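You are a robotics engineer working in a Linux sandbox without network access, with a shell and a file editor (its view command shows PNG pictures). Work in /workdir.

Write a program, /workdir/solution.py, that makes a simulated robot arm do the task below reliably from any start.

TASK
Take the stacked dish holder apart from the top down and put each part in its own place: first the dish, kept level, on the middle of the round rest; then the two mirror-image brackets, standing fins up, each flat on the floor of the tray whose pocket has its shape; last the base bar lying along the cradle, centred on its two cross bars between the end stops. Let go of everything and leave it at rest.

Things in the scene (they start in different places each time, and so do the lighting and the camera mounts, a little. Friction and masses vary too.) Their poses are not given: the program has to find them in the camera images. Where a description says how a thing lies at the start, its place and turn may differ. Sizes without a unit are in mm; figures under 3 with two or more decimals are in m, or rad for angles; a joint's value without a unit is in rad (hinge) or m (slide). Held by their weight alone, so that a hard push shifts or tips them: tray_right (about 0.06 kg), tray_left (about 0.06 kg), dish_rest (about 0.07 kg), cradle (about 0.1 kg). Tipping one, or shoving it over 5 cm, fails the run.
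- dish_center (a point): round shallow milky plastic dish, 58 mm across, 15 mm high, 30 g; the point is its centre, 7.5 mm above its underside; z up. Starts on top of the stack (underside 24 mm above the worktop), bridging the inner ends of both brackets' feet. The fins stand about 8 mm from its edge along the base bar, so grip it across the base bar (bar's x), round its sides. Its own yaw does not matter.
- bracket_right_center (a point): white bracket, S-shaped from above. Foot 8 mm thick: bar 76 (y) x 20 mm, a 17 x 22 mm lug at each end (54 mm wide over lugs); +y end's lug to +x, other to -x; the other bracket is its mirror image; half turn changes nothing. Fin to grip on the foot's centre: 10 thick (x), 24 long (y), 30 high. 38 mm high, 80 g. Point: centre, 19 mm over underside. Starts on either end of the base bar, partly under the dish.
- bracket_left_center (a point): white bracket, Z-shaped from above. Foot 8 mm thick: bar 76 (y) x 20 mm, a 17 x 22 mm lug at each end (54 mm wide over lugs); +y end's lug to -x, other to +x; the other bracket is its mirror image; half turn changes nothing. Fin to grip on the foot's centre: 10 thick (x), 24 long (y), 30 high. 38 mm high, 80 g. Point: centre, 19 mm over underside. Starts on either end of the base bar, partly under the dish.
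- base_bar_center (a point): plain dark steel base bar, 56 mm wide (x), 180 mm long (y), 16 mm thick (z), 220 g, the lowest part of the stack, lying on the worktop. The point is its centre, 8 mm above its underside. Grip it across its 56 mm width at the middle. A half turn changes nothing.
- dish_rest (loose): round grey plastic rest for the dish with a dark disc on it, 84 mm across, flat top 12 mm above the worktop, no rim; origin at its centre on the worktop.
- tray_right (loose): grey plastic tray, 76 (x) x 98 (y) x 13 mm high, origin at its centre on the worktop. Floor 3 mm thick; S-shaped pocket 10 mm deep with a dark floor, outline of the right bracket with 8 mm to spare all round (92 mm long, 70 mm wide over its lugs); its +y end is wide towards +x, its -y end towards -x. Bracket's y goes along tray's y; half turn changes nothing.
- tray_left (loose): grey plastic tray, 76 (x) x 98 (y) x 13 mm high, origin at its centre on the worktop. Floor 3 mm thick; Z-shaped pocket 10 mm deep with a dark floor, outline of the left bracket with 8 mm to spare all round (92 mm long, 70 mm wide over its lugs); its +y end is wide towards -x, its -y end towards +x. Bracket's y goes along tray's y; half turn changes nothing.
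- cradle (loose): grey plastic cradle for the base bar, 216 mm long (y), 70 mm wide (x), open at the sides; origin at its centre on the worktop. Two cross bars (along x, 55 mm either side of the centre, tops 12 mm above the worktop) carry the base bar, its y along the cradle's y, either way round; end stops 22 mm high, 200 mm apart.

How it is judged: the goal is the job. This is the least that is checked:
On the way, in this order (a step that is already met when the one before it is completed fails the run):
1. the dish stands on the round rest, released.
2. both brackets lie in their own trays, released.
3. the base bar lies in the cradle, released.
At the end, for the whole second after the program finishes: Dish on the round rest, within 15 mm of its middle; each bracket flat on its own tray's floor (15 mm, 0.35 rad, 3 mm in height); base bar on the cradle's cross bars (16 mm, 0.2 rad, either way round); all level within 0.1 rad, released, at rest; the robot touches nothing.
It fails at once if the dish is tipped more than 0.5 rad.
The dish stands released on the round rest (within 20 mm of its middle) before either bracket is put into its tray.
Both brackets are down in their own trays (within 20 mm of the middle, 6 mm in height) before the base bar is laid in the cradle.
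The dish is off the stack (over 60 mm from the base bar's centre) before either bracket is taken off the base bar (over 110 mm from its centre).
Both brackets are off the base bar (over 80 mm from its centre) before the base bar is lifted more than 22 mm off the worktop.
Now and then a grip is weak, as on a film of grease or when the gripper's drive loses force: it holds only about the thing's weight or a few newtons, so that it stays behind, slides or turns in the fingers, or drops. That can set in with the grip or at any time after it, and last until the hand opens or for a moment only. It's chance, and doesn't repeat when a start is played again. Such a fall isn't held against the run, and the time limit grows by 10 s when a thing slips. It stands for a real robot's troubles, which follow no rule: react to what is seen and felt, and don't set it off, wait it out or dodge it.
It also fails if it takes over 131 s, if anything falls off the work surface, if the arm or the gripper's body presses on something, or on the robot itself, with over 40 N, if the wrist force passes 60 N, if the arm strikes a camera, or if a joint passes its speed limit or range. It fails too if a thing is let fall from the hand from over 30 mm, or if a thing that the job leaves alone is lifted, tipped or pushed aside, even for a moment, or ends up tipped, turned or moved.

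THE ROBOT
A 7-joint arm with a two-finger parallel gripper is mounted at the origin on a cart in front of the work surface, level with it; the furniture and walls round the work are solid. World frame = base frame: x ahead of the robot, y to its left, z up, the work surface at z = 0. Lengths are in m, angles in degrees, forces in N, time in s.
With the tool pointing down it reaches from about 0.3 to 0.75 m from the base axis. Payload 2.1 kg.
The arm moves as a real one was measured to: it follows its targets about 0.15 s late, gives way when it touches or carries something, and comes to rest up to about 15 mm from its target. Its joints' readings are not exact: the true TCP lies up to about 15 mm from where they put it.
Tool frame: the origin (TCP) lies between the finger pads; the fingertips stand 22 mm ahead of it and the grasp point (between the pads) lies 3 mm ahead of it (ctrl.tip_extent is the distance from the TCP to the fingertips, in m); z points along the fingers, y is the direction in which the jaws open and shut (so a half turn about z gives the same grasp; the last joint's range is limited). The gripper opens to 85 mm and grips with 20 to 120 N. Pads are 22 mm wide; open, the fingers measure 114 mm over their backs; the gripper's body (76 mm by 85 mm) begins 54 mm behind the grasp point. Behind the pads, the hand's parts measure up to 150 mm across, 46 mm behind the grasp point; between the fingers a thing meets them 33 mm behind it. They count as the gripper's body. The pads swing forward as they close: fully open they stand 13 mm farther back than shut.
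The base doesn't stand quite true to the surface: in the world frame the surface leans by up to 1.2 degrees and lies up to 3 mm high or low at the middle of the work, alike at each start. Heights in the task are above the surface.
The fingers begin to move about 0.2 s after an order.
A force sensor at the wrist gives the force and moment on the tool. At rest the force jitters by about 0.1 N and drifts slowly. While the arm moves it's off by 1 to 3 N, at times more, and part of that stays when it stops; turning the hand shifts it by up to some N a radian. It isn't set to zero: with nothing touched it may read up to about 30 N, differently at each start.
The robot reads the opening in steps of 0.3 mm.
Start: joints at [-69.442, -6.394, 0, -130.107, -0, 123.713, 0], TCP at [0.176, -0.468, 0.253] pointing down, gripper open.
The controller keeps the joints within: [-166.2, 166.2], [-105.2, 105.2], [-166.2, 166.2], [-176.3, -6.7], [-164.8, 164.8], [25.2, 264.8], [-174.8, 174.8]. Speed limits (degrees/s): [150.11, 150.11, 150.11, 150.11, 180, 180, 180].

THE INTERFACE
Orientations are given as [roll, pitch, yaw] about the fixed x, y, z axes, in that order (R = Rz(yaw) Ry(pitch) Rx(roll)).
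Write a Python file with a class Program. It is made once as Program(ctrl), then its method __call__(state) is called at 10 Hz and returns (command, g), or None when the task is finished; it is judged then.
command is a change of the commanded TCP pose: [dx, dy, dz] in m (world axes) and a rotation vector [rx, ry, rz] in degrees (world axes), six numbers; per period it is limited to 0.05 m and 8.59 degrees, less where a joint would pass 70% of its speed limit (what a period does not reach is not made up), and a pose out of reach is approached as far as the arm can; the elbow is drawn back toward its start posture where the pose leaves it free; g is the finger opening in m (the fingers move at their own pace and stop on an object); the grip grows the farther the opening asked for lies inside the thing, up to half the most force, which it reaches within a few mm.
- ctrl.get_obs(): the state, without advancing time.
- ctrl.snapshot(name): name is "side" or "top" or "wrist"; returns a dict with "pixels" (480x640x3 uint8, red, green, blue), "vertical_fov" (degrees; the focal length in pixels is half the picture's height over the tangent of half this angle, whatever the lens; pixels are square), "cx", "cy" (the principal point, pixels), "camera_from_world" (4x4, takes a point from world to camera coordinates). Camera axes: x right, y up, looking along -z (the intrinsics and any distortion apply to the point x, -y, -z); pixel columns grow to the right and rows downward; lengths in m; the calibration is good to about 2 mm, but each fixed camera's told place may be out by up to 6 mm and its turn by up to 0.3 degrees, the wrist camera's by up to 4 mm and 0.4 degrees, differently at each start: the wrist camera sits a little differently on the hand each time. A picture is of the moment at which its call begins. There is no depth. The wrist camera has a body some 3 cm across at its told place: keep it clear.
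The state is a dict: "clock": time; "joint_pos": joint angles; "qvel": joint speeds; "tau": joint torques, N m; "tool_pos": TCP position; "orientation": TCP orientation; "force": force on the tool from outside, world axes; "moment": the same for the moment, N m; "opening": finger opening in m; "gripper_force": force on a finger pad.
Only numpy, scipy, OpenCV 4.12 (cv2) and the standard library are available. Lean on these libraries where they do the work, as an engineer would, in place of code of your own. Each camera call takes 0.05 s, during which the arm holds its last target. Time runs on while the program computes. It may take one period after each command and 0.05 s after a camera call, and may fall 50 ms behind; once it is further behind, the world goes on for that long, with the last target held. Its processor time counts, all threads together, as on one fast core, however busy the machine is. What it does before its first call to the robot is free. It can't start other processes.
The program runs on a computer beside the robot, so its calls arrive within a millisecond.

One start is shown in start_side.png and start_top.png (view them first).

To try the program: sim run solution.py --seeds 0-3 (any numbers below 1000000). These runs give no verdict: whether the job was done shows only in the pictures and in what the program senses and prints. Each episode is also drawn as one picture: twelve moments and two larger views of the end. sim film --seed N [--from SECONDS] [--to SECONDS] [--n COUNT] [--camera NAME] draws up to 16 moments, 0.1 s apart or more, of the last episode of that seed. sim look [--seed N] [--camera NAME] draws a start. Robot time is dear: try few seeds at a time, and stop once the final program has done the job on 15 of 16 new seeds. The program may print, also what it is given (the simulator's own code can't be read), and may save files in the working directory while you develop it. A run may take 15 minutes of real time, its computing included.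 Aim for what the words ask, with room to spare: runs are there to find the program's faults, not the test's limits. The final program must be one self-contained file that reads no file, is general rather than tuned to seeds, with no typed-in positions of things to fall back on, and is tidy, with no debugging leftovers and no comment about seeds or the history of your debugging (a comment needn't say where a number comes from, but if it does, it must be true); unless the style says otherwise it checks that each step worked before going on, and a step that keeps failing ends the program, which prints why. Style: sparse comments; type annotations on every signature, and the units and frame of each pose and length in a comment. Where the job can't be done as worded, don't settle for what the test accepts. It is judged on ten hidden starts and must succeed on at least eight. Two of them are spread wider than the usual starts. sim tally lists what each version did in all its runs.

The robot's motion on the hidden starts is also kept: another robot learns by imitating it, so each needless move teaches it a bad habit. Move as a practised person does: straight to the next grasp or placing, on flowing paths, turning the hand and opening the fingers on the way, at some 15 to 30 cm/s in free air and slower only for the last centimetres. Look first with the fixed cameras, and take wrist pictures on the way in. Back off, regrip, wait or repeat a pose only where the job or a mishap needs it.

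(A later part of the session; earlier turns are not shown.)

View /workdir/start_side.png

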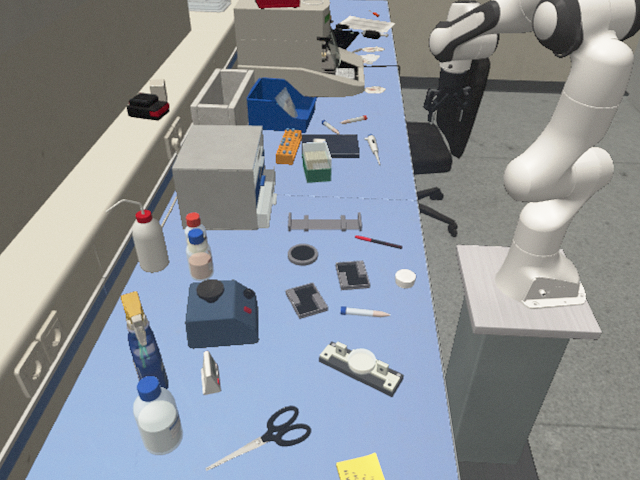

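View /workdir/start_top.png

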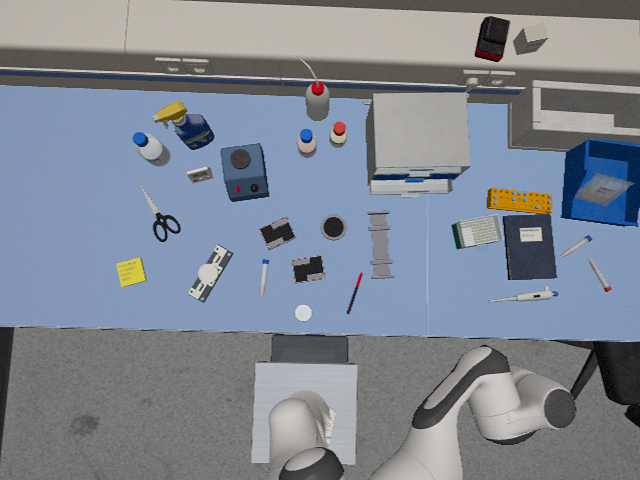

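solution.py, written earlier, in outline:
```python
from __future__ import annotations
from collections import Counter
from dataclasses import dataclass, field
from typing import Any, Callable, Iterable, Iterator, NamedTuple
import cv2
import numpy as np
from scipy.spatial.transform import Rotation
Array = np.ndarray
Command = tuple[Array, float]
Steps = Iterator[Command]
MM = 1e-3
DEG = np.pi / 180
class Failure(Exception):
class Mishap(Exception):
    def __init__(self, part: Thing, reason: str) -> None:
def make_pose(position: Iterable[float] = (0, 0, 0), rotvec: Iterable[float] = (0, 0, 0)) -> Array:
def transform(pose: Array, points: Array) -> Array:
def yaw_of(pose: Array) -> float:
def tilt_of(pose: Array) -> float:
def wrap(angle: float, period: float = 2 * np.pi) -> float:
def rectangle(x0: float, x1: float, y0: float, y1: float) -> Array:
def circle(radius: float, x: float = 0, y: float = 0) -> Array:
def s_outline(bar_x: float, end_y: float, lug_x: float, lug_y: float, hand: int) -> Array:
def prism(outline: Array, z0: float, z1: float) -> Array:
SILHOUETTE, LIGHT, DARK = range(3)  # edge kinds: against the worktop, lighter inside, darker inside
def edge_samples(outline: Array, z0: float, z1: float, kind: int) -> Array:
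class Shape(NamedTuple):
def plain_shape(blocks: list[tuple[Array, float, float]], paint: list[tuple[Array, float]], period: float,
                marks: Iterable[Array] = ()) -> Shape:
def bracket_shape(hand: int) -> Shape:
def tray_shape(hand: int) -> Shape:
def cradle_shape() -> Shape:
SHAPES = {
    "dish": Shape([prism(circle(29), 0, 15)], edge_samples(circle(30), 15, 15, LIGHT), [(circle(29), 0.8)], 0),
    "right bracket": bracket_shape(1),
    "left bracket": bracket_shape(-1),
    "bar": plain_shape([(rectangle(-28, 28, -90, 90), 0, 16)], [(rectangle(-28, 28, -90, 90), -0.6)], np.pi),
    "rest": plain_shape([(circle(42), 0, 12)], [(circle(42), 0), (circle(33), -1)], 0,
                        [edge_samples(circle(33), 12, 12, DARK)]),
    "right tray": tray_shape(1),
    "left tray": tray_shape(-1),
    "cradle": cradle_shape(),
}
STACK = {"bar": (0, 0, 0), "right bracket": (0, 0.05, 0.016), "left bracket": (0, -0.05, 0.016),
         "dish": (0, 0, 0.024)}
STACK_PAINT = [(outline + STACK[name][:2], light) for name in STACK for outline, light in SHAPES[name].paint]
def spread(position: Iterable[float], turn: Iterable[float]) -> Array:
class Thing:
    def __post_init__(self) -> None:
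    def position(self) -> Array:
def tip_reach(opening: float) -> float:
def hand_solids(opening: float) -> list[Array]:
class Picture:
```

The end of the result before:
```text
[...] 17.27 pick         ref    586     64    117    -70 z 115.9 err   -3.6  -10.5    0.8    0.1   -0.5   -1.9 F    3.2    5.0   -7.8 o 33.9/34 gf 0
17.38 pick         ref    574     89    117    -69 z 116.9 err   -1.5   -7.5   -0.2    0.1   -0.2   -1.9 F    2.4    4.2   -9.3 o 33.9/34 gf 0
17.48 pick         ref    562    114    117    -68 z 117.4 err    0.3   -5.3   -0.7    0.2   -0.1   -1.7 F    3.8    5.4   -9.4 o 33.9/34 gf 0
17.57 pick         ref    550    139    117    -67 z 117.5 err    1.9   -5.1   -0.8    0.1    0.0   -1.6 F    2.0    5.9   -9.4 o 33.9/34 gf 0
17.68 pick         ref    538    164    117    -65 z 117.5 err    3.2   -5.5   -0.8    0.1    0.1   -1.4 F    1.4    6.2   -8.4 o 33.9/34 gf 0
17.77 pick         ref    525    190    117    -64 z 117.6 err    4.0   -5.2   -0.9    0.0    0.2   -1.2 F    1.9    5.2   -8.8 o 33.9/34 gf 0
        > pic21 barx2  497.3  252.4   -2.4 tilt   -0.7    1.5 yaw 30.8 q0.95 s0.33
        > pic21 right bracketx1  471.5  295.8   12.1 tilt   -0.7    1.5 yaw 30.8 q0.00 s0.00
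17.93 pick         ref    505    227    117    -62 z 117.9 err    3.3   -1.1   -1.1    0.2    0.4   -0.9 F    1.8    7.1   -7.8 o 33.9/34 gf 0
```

```bash
cd /workdir; cat > ident.py <<'E'
from solution import *
import pickle
np.set_printoptions(precision=3,suppress=True,linewidth=200)
DH=[(0,.333,0),(0,0,-90),(0,.316,90),(.0825,0,90),(-.0825,.384,-90),(0,0,90),(.088,0,90)]
def fkj(q):
    T=np.eye(4);fr=[]
    for (a,d,al),t in zip(DH,q): T=T@make_pose((a,0,0),(al*DEG,0,0))@make_pose((0,0,d),(0,0,t));fr.append(T)
    T=T@make_pose((0,0,.2584))
    return T,np.array([np.r_[np.cross(f[:3,2],(T-f)[:3,3]),f[:3,2]] for f in fr]).T
Q0=np.array([-69.442,-6.394,0,-130.107,0,123.713,0])*DEG
def perr(A,B): return np.r_[(A-B)[:3,3],Rotation.from_matrix(A[:3,:3]@B[:3,:3].T).as_rotvec()]
def load():
    out=[]
    log,_,_=pickle.load(open('d/probe.pkl','rb'))
    T0=fkj(Q0)[0]
    out.append([(st,from_coords(np.r_[p-[.176,-.468,.253]+T0[:3,3],y*DEG,0,0]),'probe') for st,p,y,g in log])
    L=pickle.load(open('d/r0.pkl','rb'));p0=L['rows'][0][0]['tool_pos']
    out.append([(r[0],make_pose(T0[:3,3]-p0)@from_coords(r[1]+r[3]),r[6]) for r in L['rows']])
    return out
def plot(series,name,W=1900,H=170):
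    im=np.full((H*len(series),W,3),255,'u1')
    for i,(t,ys,sc) in enumerate(series):
        cv2.line(im,(0,i*H+H//2),(W,i*H+H//2),(200,200,200))
        for y,c in zip(ys,[(0,0,255),(255,0,0),(0,160,0)]): cv2.polylines(im,[np.c_[(t-t[0])/(t[-1]-t[0])*W,i*H+H/2-y/sc*H/2].astype('i4')],False,c,1,16)
    cv2.imwrite(name,im)
if __name__=='__main__':
  for n,run in enumerate(load()):
    t=np.array([r[0]['clock'] for r in run]);q=np.array([r[0]['joint_pos'] for r in run])*DEG;v=np.array([r[0]['qvel'] for r in run])*DEG
    qd=[];x=Q0.copy()
    for k,(st,P,_) in enumerate(run):
        for _ in range(3):
            T,J=fkj(x);Ji=np.linalg.pinv(J);x=x+Ji@perr(P,T)+(np.eye(7)-Ji@J)@(q[min(k+3,len(q)-1)]-x)*.3
        qd.append(x)
    qd=np.array(qd);e=qd[:-1]-q[1:]
    print(q[::40]/DEG)
    S=[];a=np.gradient(v,t,axis=0)[1:]
    for j in range(7):
        X=np.c_[v[1:,j],a[:,j],np.tanh(v[1:,j]/.01),np.ones(len(e))];m=np.abs(v[1:,j])>.02
        c=np.linalg.lstsq(X[m],e[m,j],rcond=None)[0];print(j+1,c[:2],c[2:]/DEG,'res deg',np.std((e[:,j]-X@c)[m])/DEG)
        S.append((t[1:220],[(e[:,j]-c[0]*v[1:,j])[:219]/DEG,v[1:220,j]*3],2.5))
    plot(S,f'id{n}.png')
E
python3 ident.py
```

View /workdir/id0.png

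```text
[[ -69.443   -6.076    0.    -130.067    0.     123.721    0.   ]
 [ -44.835   21.621    6.228 -118.925   -2.857  139.166  -41.883]
 [ -16.175    5.643    6.403 -131.212   -1.399  135.355   73.307]
 [ -12.108    8.357    2.53  -127.532   -1.261  137.602   73.744]
 [ -10.373   36.598    1.476  -94.647   -1.261  130.285   70.36 ]
 [  -4.459   31.181    7.668  -93.344   -5.398  125.211    5.766]
 [  18.813   16.418    1.62  -115.961   -1.112  130.742   61.67 ]
 [  25.973   18.796    2.428 -123.858   -1.14   141.928   69.692]
 [  23.743   16.612    4.28  -123.858   -2.84   141.31     0.532]]
1 [0.156 0.013] [ 0.143 -0.217] res deg 0.1601274489507724
2 [0.207 0.02 ] [ 0.377 -0.648] res deg 0.5276414857107253
3 [0.139 0.012] [0.017 0.096] res deg 0.20947072994280433
4 [0.258 0.015] [ 0.399 -0.342] res deg 0.5471108208609112
5 [0.182 0.008] [ 0.503 -0.204] res deg 0.20053181222728048
6 [0.155 0.016] [ 1.784 -0.529] res deg 0.524584698355618
7 [0.183 0.013] [ 1.041 -0.063] res deg 0.42691564682204575
[[ -69.443   -6.076    0.    -130.067    0.     123.721    0.   ]
 [   5.138   25.096   21.628 -122.864  -18.448  144.818   99.832]
 [  -1.355   41.927    2.783  -90.611   -2.114  133.2     60.916]
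 [   3.573   26.228   -5.606 -110.557    1.661  137.856   73.445]
 [   7.253   17.676    4.142 -120.628   -3.401  137.138   81.906]
 [   4.745    8.829  -10.941 -137.479    2.368  145.947   71.603]
 [  20.859   26.127    6.539 -122.91    -8.304  147.065   92.938]
 [ -34.728   29.071   -4.344 -114.496    7.793  141.525  -54.979]]
1 [0.148 0.014] [ 0.279 -0.08 ] res deg 0.6347830319799732
2 [0.198 0.021] [ 0.76  -0.648] res deg 0.6953265996233026
3 [0.129 0.014] [-0.067  0.009] res deg 0.6384040213670442
4 [0.222 0.021] [ 0.541 -0.307] res deg 0.7987786761777581
5 [0.176 0.013] [0.903 0.087] res deg 0.45769230287554297
6 [0.129 0.017] [ 1.767 -0.396] res deg 0.8054676023825469
7 [0.163 0.013] [ 1.231 -0.019] res deg 0.7526027929751777
```

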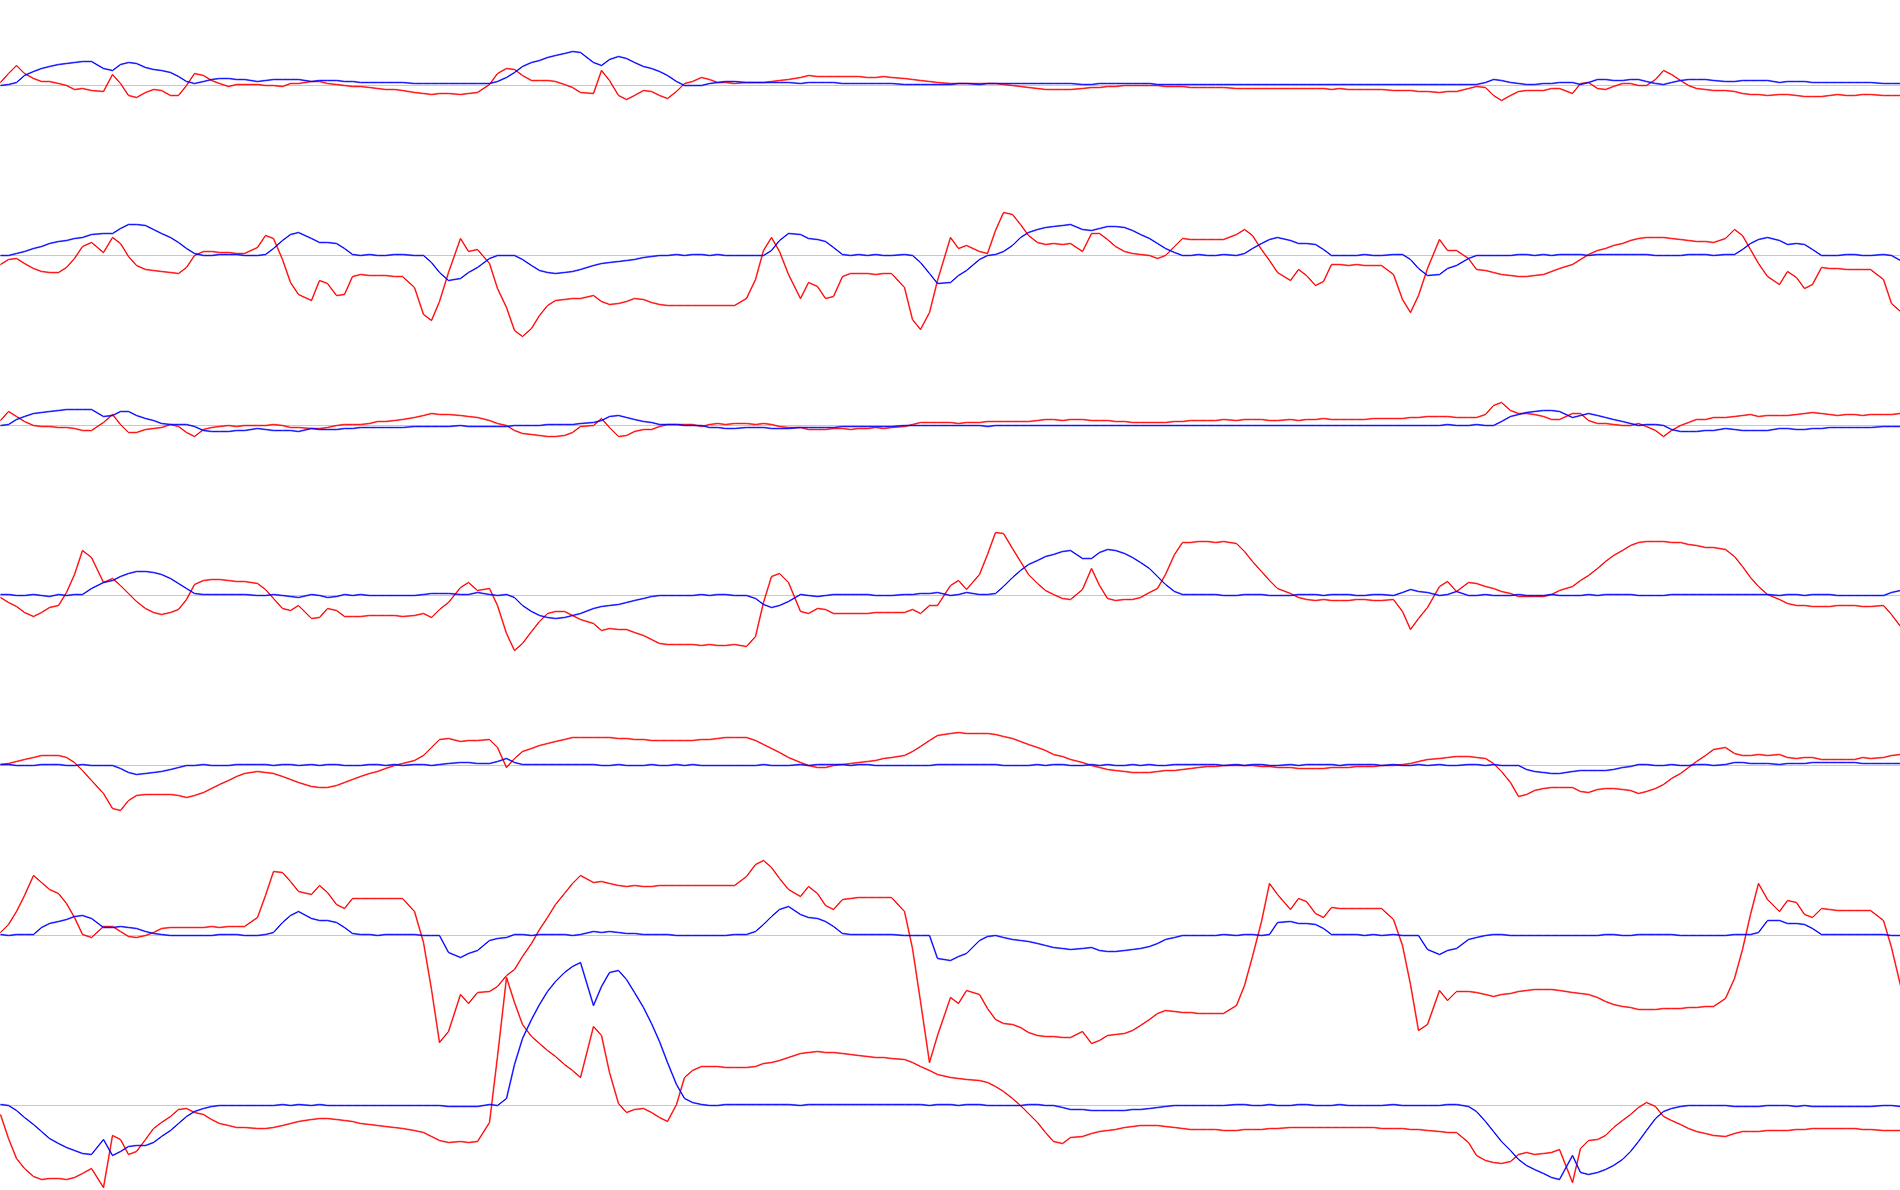

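```bash
cd /workdir; cat > model.py <<'E'
from ident import *
from scipy.optimize import least_squares
MASS=[4.97,.647,3.23,3.59,1.226,1.667,.736+1.2]
COM=[(.004,.002,-.048),(-.003,-.029,.003),(.0275,.039,-.0665),(-.053,.104,.027),(-.012,.041,-.038),(.06,-.014,-.01),(.004,0,.12)]
INE=[.01,.02,.03,.025,.025,.004,.008]
def dyn(q):
    T=np.eye(4);fr=[]
    for (a,d,al),t in zip(DH,q):
        ca,sa,c,s=np.cos(al*DEG),np.sin(al*DEG),np.cos(t),np.sin(t)
        T=T@np.array([[c,-s,0,a],[s*ca,c*ca,-sa,-sa*d],[s*sa,c*sa,ca,ca*d],[0,0,0,1]]);fr.append(T)
    fr=np.array(fr);Z=fr[:,:3,2];O=fr[:,:3,3];M=np.zeros((7,7));g=np.zeros(7)
    for i in range(7):
        p=transform(fr[i],np.array(COM[i]));m=(np.arange(7)<=i)[:,None];Jv=np.cross(Z,p-O)*m;Jw=Z*m
        M+=MASS[i]*Jv@Jv.T+INE[i]*Jw@Jw.T;g+=MASS[i]*9.81*Jv[:,2]
    fl=O[6]+.107*Z[6]
    return M,np.c_[np.cross(Z,fl-O),Z].T,g
def targets(run,rate):
    x=Q0.copy();qd=[]
    for st,P,_ in run:
        J=fkj(x)[1];x=x+(np.eye(7)-np.linalg.pinv(J)@J)@(Q0-x)*rate
        for _ in range(3): T,J=fkj(x);x=x+np.linalg.pinv(J)@perr(P,T)
        qd.append(x)
    return np.array(qd)
if __name__=='__main__':
  for run in load():
    q=np.array([r[0]['joint_pos'] for r in run])*DEG;v=np.array([r[0]['qvel'] for r in run])*DEG
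    for rate in(0,.01,.02,.03,.05,.07,.1,.15,.2):
        qd=targets(run,rate);print(rate,np.std((qd[:-1]-q[1:]-.14*v[1:])[:,2])/DEG)
E
python3 model.py
```

```text
0 12.39574598752091
0.01 8.634647717999865
0.02 8.284713880981416
0.03 8.36305893276215
0.05 8.519919089595431
0.07 8.61053387841972
0.1 8.695208642935624
0.15 8.775925379844278
0.2 8.82021734069344
0 15.552558301853187
0.01 6.372391381169673
0.02 5.227703487872323
0.03 5.208854095856944
0.05 5.852838940782988
0.07 6.513244252237825
0.1 7.2770588699850185
0.15 8.095470946263914
0.2 8.583841846081496
```

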